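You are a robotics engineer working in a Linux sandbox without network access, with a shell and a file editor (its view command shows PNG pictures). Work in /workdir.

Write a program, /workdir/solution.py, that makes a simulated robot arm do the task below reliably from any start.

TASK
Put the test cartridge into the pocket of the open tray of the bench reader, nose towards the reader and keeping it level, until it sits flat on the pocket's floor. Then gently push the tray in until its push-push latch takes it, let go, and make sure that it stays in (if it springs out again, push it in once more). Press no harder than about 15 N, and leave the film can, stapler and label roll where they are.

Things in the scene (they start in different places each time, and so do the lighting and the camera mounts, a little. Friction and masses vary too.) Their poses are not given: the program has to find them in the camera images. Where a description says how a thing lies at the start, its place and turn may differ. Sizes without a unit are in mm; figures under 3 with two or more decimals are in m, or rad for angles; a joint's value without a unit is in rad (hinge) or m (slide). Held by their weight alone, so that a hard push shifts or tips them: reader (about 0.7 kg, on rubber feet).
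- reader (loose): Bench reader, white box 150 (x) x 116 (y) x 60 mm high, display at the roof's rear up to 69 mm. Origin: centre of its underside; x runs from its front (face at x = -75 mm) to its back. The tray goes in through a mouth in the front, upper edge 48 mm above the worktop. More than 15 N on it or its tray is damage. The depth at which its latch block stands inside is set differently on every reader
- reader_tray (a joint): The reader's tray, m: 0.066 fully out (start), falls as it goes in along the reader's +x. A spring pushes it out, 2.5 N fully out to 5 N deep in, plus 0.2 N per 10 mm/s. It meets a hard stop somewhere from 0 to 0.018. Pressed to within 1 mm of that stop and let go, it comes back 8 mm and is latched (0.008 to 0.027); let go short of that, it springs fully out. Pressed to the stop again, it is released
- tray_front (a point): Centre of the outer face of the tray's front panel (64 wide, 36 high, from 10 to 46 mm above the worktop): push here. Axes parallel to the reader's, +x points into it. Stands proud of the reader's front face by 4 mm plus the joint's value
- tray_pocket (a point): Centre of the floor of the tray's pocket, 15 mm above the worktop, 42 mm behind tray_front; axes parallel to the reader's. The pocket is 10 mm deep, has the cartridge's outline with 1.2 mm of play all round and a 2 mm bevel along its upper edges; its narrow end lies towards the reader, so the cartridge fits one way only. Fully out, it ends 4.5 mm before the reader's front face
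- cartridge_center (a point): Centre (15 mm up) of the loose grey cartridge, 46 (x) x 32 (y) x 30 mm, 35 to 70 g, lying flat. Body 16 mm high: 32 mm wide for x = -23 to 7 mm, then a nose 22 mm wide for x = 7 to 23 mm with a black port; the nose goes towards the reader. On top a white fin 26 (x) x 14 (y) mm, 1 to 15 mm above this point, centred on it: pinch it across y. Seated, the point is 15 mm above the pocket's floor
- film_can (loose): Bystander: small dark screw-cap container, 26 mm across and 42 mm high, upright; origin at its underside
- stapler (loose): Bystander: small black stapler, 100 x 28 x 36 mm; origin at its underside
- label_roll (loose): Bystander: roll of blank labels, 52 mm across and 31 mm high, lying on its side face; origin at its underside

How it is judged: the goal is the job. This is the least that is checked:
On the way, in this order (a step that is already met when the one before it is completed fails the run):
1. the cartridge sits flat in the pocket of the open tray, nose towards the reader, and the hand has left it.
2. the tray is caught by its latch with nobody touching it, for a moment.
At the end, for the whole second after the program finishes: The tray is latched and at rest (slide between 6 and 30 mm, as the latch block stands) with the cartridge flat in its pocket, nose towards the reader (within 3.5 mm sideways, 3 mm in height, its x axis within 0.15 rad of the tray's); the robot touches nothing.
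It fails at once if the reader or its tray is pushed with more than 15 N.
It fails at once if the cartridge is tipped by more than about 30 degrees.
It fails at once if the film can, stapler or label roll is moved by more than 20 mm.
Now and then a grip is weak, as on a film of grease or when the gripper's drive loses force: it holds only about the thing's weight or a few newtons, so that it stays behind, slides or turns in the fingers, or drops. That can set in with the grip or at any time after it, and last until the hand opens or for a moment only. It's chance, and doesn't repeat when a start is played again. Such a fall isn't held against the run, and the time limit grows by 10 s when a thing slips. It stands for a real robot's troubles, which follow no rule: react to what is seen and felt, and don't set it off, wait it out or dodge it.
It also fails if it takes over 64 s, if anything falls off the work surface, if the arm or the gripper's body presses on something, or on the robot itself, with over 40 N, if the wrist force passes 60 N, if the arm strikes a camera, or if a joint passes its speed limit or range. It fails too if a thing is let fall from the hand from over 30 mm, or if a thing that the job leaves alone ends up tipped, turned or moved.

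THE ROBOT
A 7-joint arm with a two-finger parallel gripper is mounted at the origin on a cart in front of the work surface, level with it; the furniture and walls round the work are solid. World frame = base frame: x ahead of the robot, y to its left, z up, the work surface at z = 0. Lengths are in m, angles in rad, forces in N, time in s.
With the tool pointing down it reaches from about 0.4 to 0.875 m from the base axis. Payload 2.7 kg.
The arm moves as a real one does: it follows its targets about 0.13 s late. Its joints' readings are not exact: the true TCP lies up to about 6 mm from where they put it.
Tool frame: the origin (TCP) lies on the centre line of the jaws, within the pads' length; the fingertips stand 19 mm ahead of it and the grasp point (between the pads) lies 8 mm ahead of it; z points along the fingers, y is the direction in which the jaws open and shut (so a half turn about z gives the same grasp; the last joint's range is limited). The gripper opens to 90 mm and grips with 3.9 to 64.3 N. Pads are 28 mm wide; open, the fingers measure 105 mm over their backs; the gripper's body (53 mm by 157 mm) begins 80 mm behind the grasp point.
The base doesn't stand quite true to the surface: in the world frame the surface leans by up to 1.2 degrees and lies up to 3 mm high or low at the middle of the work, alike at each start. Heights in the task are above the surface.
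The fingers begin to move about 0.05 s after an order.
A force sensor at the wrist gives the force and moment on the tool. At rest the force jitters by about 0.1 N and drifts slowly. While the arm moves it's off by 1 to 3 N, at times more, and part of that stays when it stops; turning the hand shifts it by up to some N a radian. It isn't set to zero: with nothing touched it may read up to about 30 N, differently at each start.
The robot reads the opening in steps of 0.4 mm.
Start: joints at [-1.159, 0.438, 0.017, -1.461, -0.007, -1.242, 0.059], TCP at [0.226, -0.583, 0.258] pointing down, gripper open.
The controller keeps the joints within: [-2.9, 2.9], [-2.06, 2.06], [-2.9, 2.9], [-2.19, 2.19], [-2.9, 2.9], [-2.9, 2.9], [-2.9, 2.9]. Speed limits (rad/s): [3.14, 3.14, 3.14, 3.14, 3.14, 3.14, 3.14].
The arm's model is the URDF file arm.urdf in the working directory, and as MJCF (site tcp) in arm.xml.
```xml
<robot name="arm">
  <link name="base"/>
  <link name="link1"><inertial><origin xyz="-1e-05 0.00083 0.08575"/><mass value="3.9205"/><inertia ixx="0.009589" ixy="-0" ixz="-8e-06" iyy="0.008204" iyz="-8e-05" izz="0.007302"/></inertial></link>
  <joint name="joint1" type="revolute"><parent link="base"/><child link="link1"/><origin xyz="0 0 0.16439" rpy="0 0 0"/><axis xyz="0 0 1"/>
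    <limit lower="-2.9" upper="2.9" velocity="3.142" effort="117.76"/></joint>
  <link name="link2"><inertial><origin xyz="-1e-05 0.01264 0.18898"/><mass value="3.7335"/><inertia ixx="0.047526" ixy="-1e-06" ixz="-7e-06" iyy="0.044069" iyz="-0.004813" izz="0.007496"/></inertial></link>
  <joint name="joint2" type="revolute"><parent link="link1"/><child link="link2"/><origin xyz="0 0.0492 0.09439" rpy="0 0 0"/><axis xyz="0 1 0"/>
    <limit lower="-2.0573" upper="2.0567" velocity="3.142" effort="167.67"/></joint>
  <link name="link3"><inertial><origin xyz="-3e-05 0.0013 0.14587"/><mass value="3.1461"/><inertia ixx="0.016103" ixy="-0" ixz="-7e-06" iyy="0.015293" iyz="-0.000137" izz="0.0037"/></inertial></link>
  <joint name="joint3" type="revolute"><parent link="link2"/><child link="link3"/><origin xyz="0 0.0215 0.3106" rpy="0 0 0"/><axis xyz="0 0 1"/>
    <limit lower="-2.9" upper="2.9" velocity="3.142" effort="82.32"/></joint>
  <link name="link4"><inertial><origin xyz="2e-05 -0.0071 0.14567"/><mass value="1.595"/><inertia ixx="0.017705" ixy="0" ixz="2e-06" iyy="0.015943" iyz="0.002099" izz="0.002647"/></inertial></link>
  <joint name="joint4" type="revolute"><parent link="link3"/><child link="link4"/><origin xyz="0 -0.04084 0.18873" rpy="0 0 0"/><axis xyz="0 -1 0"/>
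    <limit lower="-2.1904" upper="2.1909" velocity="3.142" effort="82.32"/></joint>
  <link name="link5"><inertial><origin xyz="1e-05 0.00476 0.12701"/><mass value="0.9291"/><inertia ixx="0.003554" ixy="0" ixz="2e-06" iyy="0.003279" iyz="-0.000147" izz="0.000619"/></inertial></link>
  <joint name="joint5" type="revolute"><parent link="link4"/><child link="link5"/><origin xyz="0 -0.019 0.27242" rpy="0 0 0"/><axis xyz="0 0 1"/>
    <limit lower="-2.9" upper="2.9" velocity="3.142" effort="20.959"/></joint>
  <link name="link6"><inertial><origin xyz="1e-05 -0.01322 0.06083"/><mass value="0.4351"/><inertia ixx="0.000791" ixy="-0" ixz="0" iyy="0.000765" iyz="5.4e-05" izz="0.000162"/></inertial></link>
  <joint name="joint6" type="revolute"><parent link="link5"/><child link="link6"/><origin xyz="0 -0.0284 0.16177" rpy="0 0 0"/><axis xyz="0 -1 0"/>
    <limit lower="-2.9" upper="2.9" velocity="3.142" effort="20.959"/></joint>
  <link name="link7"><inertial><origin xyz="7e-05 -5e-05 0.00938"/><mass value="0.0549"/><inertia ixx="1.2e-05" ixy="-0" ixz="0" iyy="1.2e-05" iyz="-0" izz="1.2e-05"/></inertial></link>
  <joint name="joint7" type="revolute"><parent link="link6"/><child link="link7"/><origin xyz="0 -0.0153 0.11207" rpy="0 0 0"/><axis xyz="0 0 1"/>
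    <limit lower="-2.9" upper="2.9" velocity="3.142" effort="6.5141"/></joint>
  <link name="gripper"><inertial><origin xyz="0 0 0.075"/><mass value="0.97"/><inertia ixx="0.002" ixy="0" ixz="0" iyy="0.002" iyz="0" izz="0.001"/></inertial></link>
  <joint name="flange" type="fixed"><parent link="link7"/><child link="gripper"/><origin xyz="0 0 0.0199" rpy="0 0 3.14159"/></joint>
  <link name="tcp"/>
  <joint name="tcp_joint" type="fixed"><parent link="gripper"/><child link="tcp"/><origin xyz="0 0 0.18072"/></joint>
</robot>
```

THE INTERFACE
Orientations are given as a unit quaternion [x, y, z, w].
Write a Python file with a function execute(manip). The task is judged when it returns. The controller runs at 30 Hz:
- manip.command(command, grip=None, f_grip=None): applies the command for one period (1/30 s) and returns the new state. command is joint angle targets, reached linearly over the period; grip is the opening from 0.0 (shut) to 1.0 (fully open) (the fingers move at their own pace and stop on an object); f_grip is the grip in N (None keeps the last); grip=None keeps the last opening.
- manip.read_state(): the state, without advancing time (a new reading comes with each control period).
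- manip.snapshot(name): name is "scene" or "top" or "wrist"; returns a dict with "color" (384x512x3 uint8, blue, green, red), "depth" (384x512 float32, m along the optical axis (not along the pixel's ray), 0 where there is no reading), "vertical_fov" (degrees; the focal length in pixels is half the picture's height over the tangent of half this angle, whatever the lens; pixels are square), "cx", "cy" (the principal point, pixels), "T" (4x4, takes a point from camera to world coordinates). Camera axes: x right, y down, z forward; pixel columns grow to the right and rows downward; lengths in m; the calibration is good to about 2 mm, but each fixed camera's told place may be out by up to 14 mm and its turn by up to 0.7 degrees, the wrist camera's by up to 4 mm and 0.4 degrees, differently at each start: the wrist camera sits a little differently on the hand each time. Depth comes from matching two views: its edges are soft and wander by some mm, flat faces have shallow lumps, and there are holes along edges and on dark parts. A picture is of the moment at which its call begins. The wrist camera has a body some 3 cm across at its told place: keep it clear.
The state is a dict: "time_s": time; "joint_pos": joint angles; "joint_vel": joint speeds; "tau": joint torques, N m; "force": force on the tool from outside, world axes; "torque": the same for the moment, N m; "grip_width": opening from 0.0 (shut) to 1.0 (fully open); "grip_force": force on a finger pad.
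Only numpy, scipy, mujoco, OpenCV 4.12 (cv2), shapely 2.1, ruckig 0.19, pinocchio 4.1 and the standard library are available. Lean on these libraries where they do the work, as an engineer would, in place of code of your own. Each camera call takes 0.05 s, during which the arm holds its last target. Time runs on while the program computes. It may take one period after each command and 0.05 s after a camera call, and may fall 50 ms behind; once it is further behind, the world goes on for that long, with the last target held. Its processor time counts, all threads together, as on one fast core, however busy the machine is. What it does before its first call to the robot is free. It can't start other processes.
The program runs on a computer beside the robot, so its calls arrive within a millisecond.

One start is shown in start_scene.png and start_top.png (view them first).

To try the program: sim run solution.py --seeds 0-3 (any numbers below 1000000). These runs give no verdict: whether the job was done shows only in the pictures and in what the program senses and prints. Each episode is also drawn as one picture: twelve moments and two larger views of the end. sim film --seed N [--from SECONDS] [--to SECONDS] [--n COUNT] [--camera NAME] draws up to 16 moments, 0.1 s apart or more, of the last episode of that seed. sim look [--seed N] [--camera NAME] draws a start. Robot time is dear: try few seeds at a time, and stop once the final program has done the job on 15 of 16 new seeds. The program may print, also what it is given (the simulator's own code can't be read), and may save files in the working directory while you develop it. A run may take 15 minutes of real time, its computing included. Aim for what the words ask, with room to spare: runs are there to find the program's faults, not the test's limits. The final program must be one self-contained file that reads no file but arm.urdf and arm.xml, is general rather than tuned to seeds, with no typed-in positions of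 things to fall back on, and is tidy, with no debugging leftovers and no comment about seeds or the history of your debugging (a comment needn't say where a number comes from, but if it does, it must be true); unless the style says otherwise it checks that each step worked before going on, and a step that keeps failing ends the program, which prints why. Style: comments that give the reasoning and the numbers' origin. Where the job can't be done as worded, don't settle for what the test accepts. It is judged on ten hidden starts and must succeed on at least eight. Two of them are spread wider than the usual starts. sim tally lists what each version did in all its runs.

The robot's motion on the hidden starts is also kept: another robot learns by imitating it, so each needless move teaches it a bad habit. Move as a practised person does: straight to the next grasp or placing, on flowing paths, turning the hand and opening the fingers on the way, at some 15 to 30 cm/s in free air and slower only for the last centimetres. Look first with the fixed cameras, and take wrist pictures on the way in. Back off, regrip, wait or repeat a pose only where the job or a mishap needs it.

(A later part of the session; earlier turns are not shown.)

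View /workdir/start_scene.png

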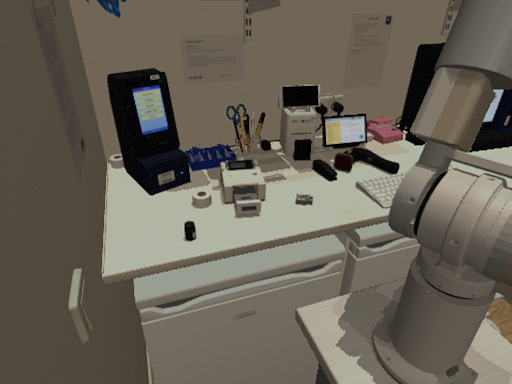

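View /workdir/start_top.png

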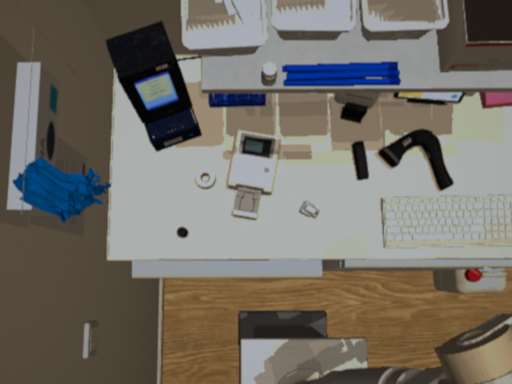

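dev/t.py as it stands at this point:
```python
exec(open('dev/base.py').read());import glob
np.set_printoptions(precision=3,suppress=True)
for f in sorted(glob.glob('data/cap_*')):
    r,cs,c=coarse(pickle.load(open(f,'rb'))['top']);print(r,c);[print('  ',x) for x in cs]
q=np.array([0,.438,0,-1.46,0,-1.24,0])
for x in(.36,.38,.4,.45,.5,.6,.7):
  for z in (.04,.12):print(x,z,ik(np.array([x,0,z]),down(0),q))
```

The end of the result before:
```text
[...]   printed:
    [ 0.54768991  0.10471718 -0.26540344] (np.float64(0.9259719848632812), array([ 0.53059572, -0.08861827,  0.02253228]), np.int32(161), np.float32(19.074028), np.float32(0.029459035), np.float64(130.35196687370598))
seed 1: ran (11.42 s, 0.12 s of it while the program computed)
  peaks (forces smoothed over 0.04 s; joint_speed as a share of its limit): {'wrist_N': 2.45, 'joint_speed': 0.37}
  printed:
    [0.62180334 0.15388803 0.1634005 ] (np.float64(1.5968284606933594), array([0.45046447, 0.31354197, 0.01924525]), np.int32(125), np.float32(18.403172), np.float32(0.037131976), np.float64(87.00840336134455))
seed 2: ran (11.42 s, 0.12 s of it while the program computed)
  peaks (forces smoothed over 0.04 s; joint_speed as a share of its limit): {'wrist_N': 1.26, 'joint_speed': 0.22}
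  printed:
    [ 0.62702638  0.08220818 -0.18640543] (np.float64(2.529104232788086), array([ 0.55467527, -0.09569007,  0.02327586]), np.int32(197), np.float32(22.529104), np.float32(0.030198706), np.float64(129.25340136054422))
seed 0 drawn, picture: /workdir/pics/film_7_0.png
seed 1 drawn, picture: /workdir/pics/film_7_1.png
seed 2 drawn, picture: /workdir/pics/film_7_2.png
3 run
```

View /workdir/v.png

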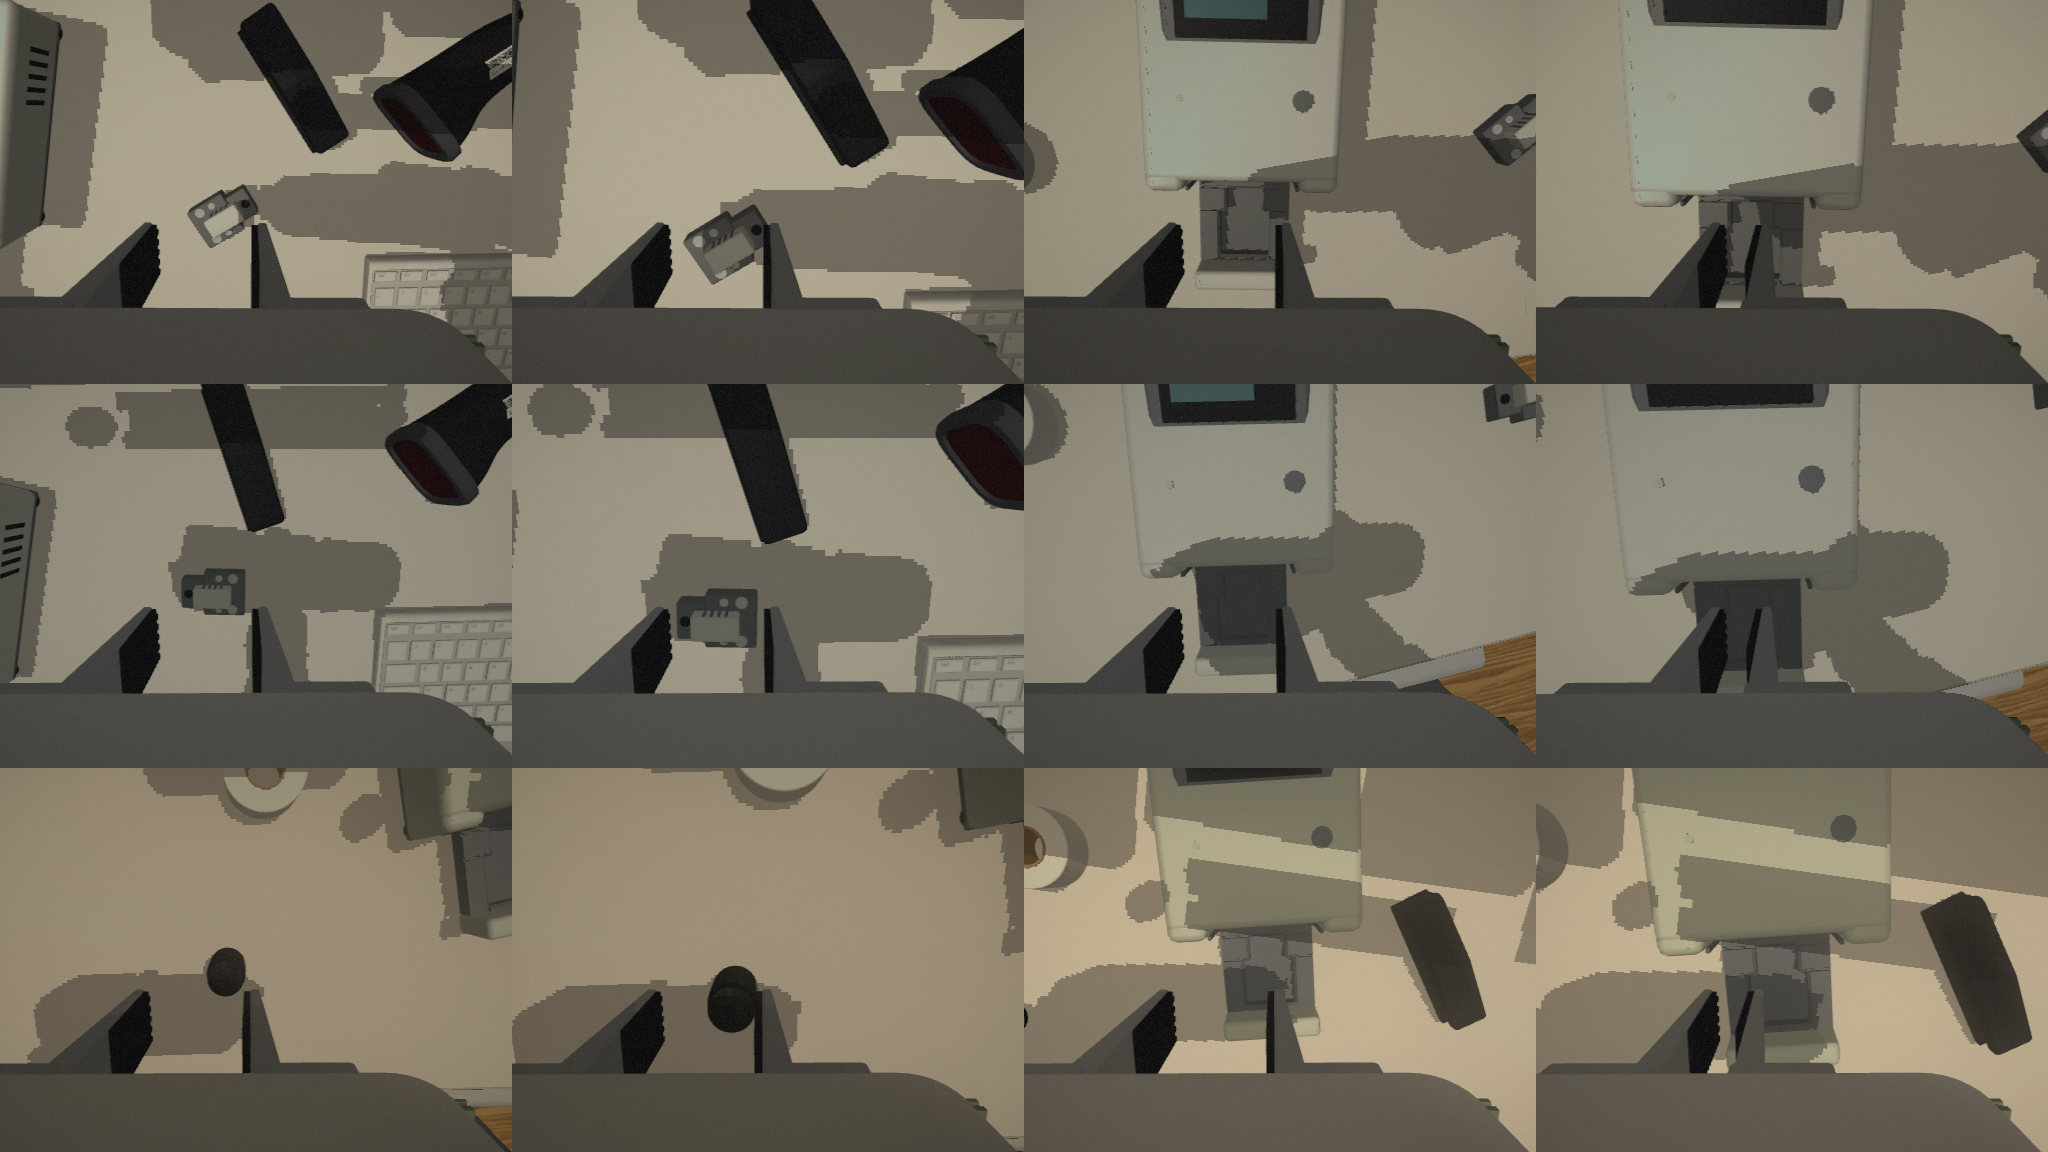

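```bash
cd /workdir; cat > dev/t.py <<'E'
exec(open('dev/base.py').read());import glob
rows=[]
D=[pickle.load(open(f,'rb')) for f in sorted(glob.glob('data/w_*'))]
def crop(w,u,v,r,S=500):
    c=w['color'][v-r:v+r,u-r:u+r].astype('f4');c=np.clip(c*255/np.percentile(c,98),0,255).astype('u1')
    H=cloud(w)[...,2];h=cv2.applyColorMap(np.clip((H+.01)/.08*255,0,255).astype('u1'),cv2.COLORMAP_JET);h[w['depth']==0]=0
    return np.vstack([cv2.resize(c,(S,S),interpolation=cv2.INTER_CUBIC),cv2.resize(h[v-r:v+r,u-r:u+r],(S,S),interpolation=0)])
a=np.hstack([crop(D[0]['w'][0],222,215,50),crop(D[0]['w'][1],215,243,55),crop(D[1]['w'][0],215,208,50),crop(D[1]['w'][1],205,233,55)])
cv2.imwrite('v.png',a)
a=np.hstack([crop(D[0]['w'][3],218,215,110,660),crop(D[1]['w'][3],218,215,110,660),crop(D[2]['w'][3],240,200,110,660)])
cv2.imwrite('v2.png',a)
E
python3 dev/t.py
```

View /workdir/v.png

View /workdir/v2.png

View /workdir/pics/film_7_0.png

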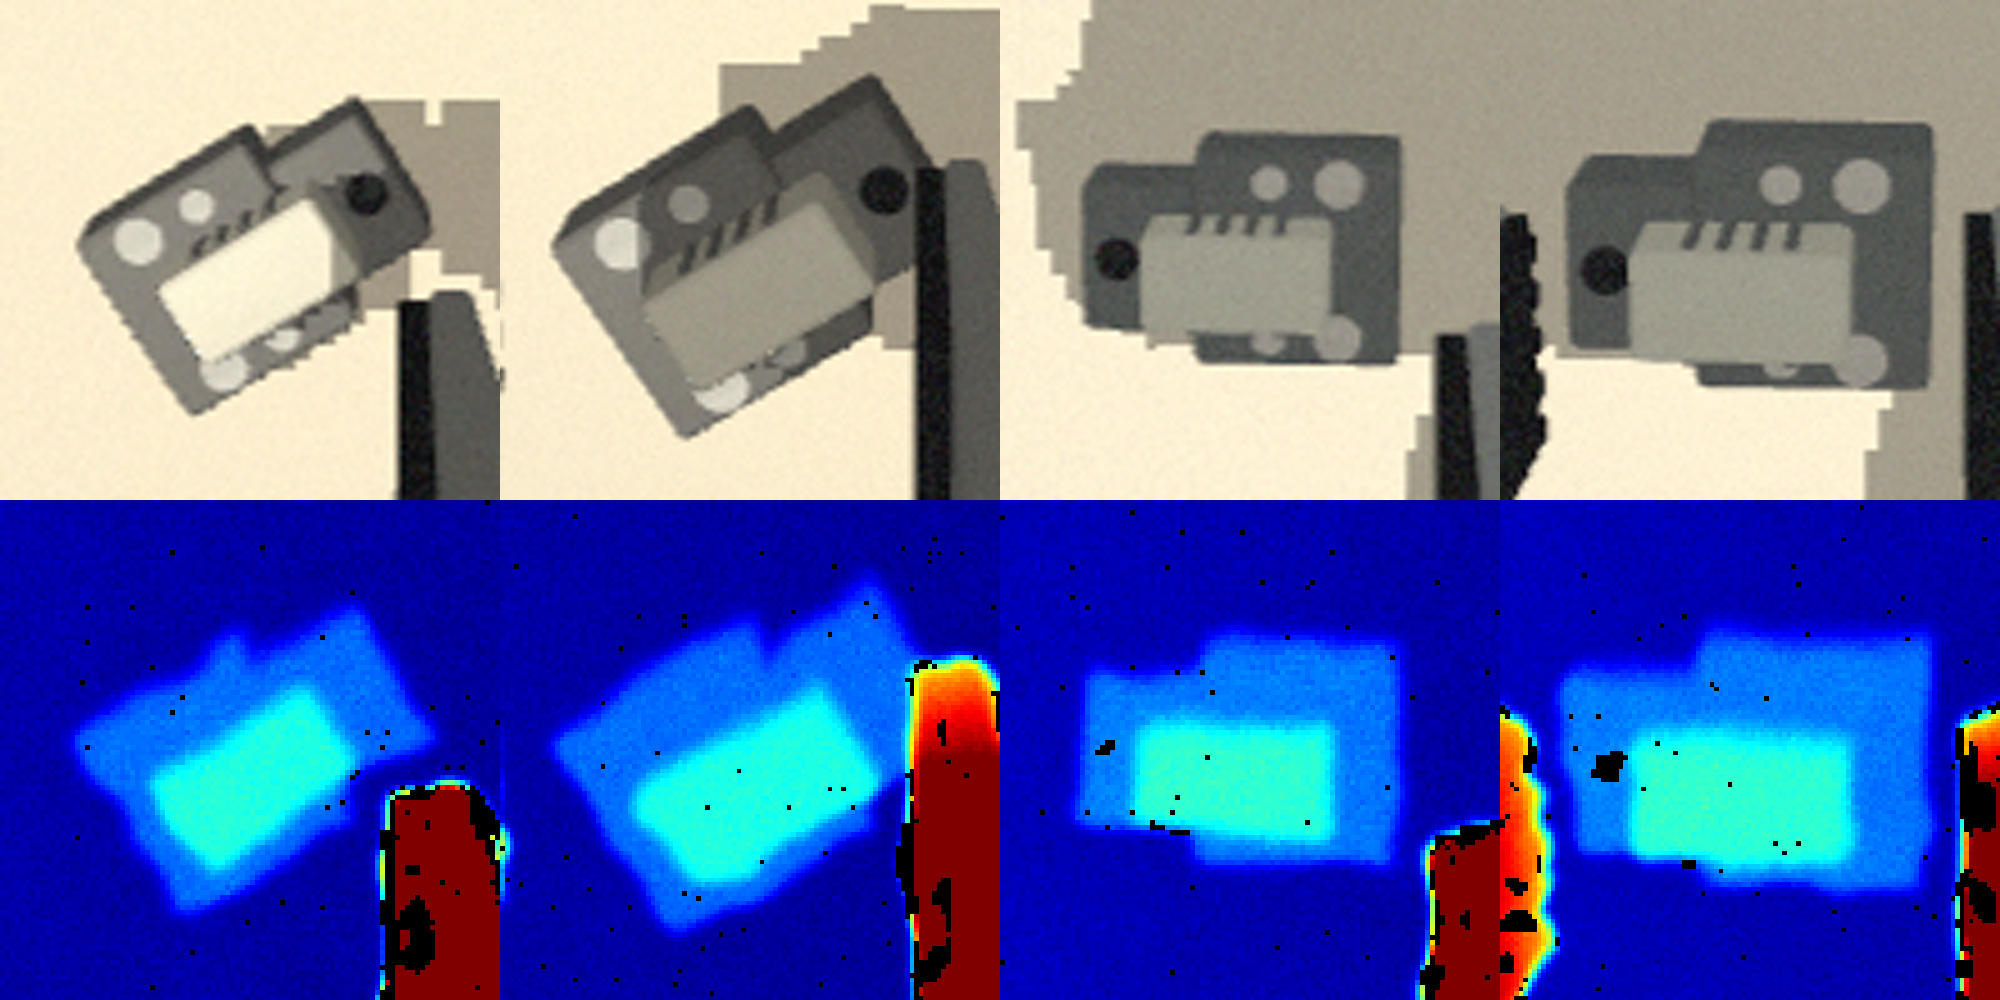

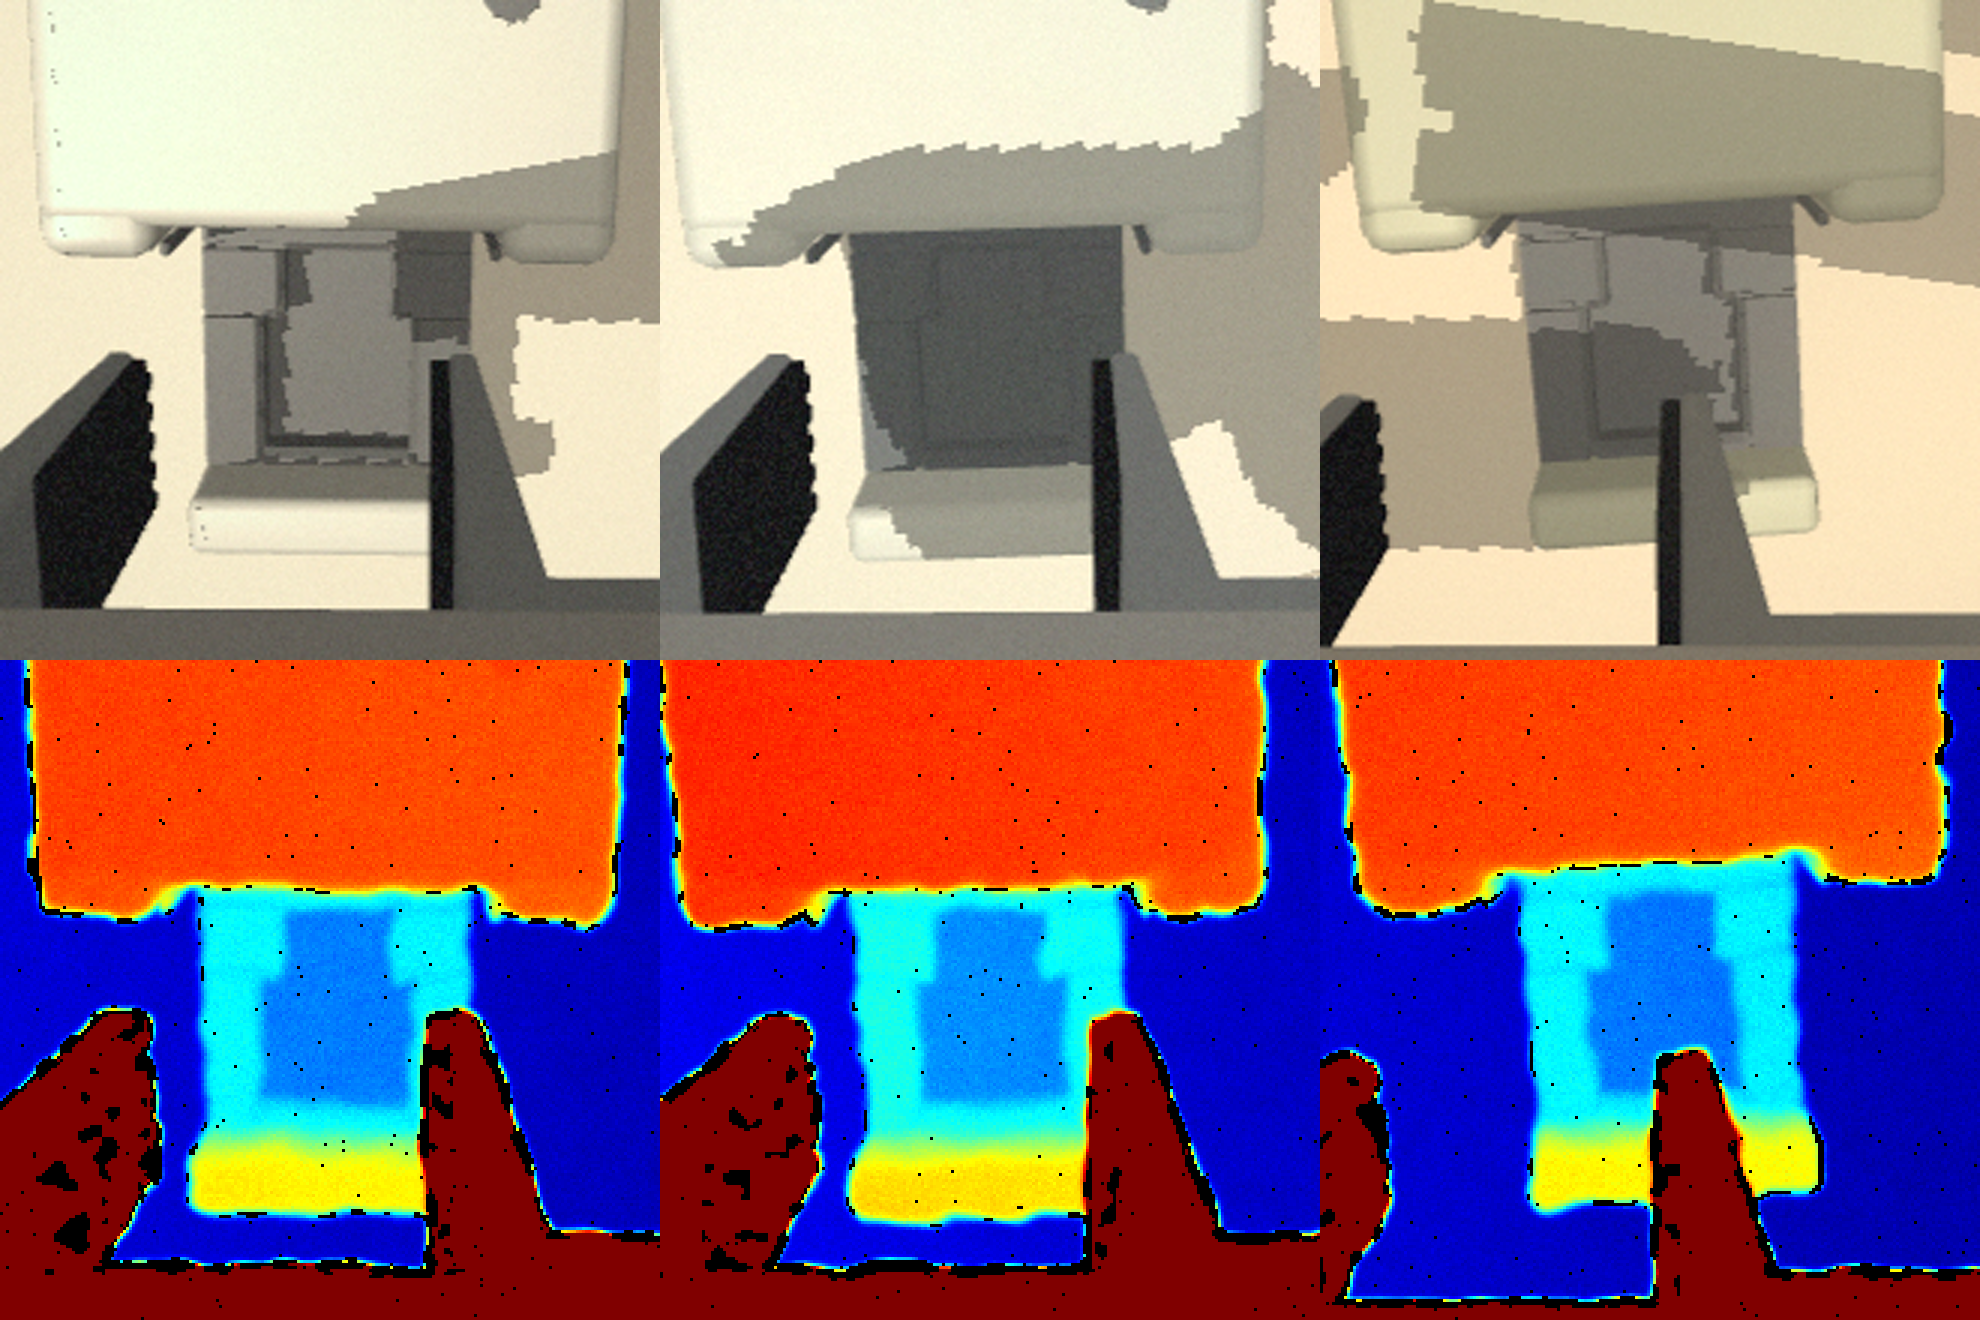

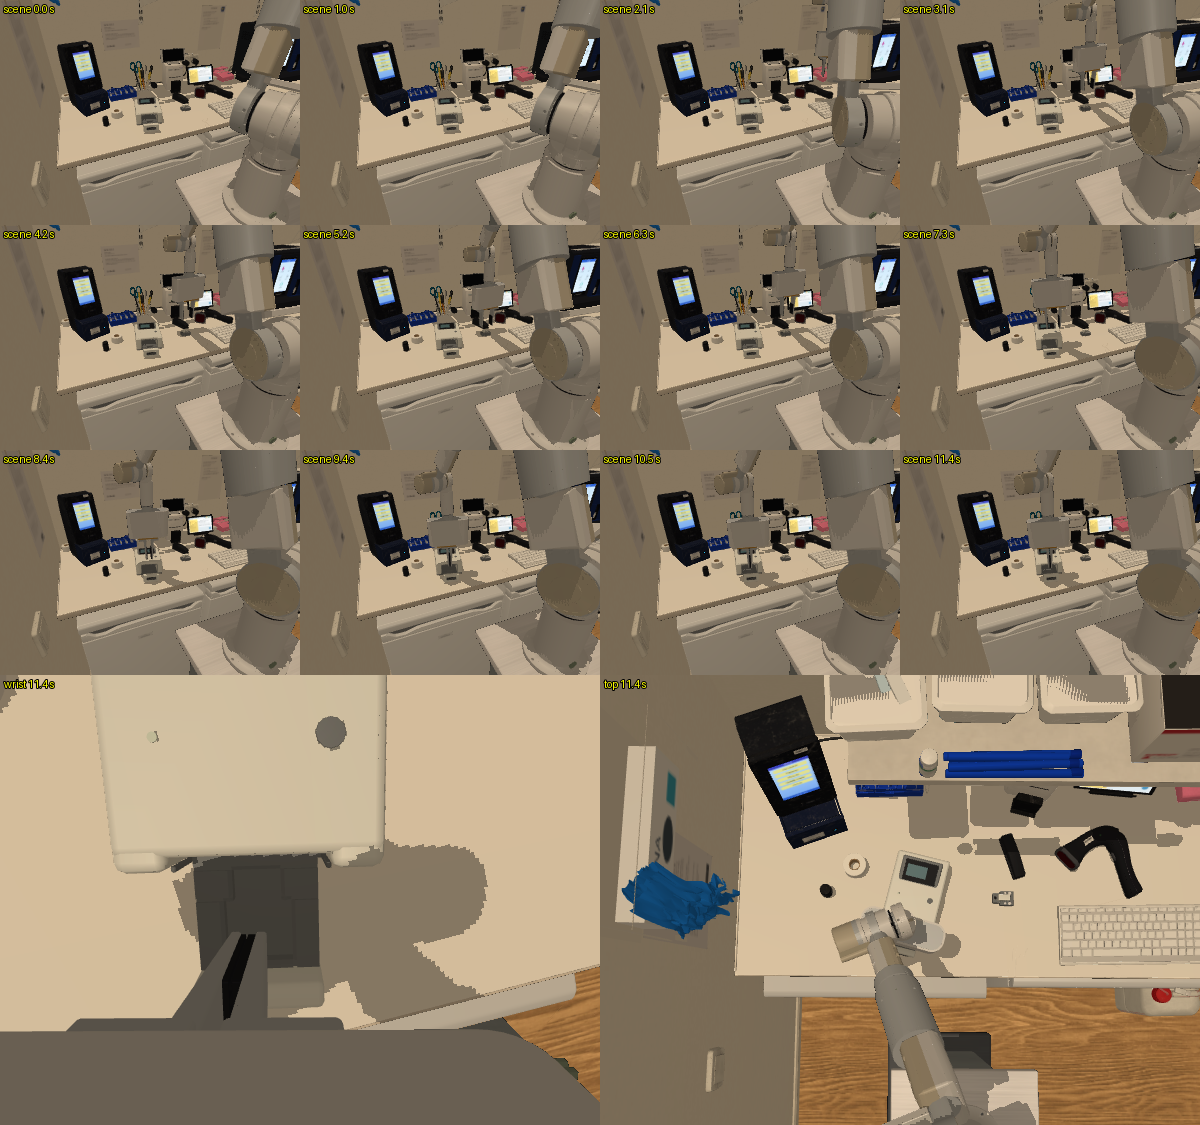

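```bash
cd /workdir; cat > dev/t.py <<'E'
exec(open('dev/base.py').read());import glob
np.set_printoptions(precision=4,suppress=True)
D=[pickle.load(open(f,'rb')) for f in sorted(glob.glob('data/w_*'))]
C=[pickle.load(open(f,'rb')) for f in sorted(glob.glob('data/cap_*'))]
def tool(w,st):
    p,R=fk(st['joint_pos']);P=(cloud(w)-p)@R;return P[(w['depth']>0)&(w['depth']<.215)]*1000
S=5
def plot(Ps,a,b,ra,rb):
    im=np.zeros((int((rb[1]-rb[0])*S),int((ra[1]-ra[0])*S),3),'u1')
    for g in range(-200,200,10):
        c=(90,)*3 if g else (200,)*3
        cv2.line(im,(int((g-ra[0])*S),0),(int((g-ra[0])*S),9999),c);cv2.line(im,(0,int((g-rb[0])*S)),(9999,int((g-rb[0])*S)),c)
    for P,c in zip(Ps,[(0,0,255),(0,255,0),(255,128,0),(0,255,255)]):
        u=((P[:,a]-ra[0])*S).astype(int);v=((P[:,b]-rb[0])*S).astype(int);k=(u>=0)&(v>=0)&(u<im.shape[1])&(v<im.shape[0]);im[v[k],u[k]]=c
    return im
Ps=[tool(c['wrist'],c['state']) for c in C]
cv2.imwrite('v.png',np.vstack([np.hstack([plot([P],0,2,(-30,40),(-110,30)),plot([P],1,2,(-70,70),(-110,30)),plot([P],1,0,(-70,70),(-70,70))]) for P in Ps[:2]]))
for d in D:
    for w in d['w']: print((w['state']['joint_pos']-w['qc'])*1000,(fk(w['state']['joint_pos'])[0]-fk(w['qc'])[0])*1000,w['state']['force'],w['state']['grip_width']*90)
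ims=[]
for d in D:
    w=d['w'][3];P=cloud(w)[w['depth']>0];r=d['r'];c,s=np.cos(r[2]),np.sin(r[2])
    P=(P-[r[0],r[1],0])@np.array([[c,-s,0],[s,c,0],[0,0,1]])*1000;P=P[P[:,2]<80]
    im=np.zeros((900,700,3),'u1');col=cv2.applyColorMap(np.clip((P[:,2]+10)/80*255,0,255).astype('u1')[:,None],cv2.COLORMAP_JET)[:,0]
    u=((70-P[:,1])*5).astype(int);v=((10-P[:,0])*5).astype(int);k=(u>=0)&(v>=0)&(u<699)&(v<899)
    for a in(0,1):
        for b in(0,1):im[v[k]+a,u[k]+b]=col[k]
    im[::50]=128;im[:,::50]=128;ims.append(im)
cv2.imwrite('v2.png',np.hstack(ims))
E
python3 dev/t.py
```

View /workdir/v.png

View /workdir/v2.png

```text
[-0.4565  0.0169 -0.0991  0.0596 -0.1196  0.0188 -0.0025] [-0.021  -0.3414  0.0193] [ -0.4033  -2.87   -15.0055] 44.83928571428572
[ 0.0229 -0.0418 -0.092   0.1467 -0.047   0.0843 -0.0038] [ 0.114  -0.0642  0.0742] [ -0.4377  -2.7019 -14.8834] 44.83928571428572
[ 0.0199  0.6461 -0.0997 -0.758  -0.037   0.2441 -0.0023] [-0.4679 -0.0016 -0.613 ] [ -0.6199  -2.6099 -14.8543] 44.83928571428572
[-0.2909 -0.074  -0.105   0.6354 -0.0523 -0.6852 -0.0452] [ 0.2068 -0.1793  0.2557] [ -0.5669  -2.9404 -15.0247] 44.83928571428572
[-0.2761  0.0143 -0.1055  0.0138 -0.0602  0.0692 -0.0054] [ 0.0651 -0.2099  0.0034] [ -0.4406  -2.856  -14.9653] 14.464285714285715
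[ 0.1307  0.1994 -0.1083  0.1397  0.8891  0.0497  0.0171] [-0.0205  0.2015 -0.083 ] [ -0.4384  -2.9212 -15.1845] 0.3616071428571429
[-0.4441  0.0064 -0.0823  0.0687 -0.1183  0.0163 -0.0106] [-0.0067 -0.3126  0.0268] [  0.5456   8.3246 -17.6058] 44.83928571428572
[ 0.0707 -0.0387 -0.0638  0.1438 -0.0472  0.0852  0.0019] [ 0.122  -0.0209  0.0674] [  0.5107   8.5066 -17.5675] 44.83928571428572
[ 0.0536  0.9313 -0.0831 -0.8278 -0.0285  0.3093 -0.0014] [-0.5294  0.0319 -0.769 ] [  0.7636   8.4762 -17.6014] 44.83928571428572
[-0.3002 -0.2202 -0.0942  0.854  -0.0381 -0.8495 -0.1148] [ 0.3218 -0.0877  0.374 ] [  1.4743   9.7287 -17.3373] 44.83928571428572
[-0.3051  0.1101 -0.091   0.0478 -0.0458  0.0711 -0.0386] [ 0.0837 -0.179  -0.0331] [  1.3797   9.4424 -17.4779] 14.464285714285715
[ 0.1497  0.1798 -0.0962  0.1143 -0.0499  0.0439  0.0248] [ 0.045   0.0297 -0.0443] [  1.385    9.2376 -17.4284] 0.3616071428571429
[-0.8011 -0.8241  0.0103  0.0647 -0.2573 -0.0573  0.0027] [ 0.3978 -0.3169  0.4814] [ 2.7673 -6.5404 -4.7216] 44.83928571428572
[ 0.305  -0.0528  0.0244  0.1402 -0.1068  0.0843 -0.0003] [0.0124 0.2115 0.0724] [ 2.8921 -6.3775 -4.3556] 44.83928571428572
[ 0.3073  0.8257  0.0142 -0.807  -0.0971  0.2844  0.0024] [-0.4779 -0.1825 -0.7188] [ 2.6647 -6.5903 -4.6454] 44.83928571428572
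[ 0.7689 -0.0629  0.0121  0.6289  1.031  -0.6691  0.0311] [-0.0474  0.6852  0.2072] [ 2.7371 -6.0648 -4.3364] 44.83928571428572
[-0.2886 -0.0052  0.0115  0.0131  1.0132  0.0669 -0.0134] [-0.0326  0.0676 -0.0248] [ 2.533  -5.9429 -4.4635] 14.464285714285715
[-0.2766  0.2031  0.0154  0.1523 -0.0779  0.0471 -0.1309] [ 0.1136 -0.1215 -0.0579] [ 2.6667 -6.1127 -4.4854] 0.3616071428571429
```

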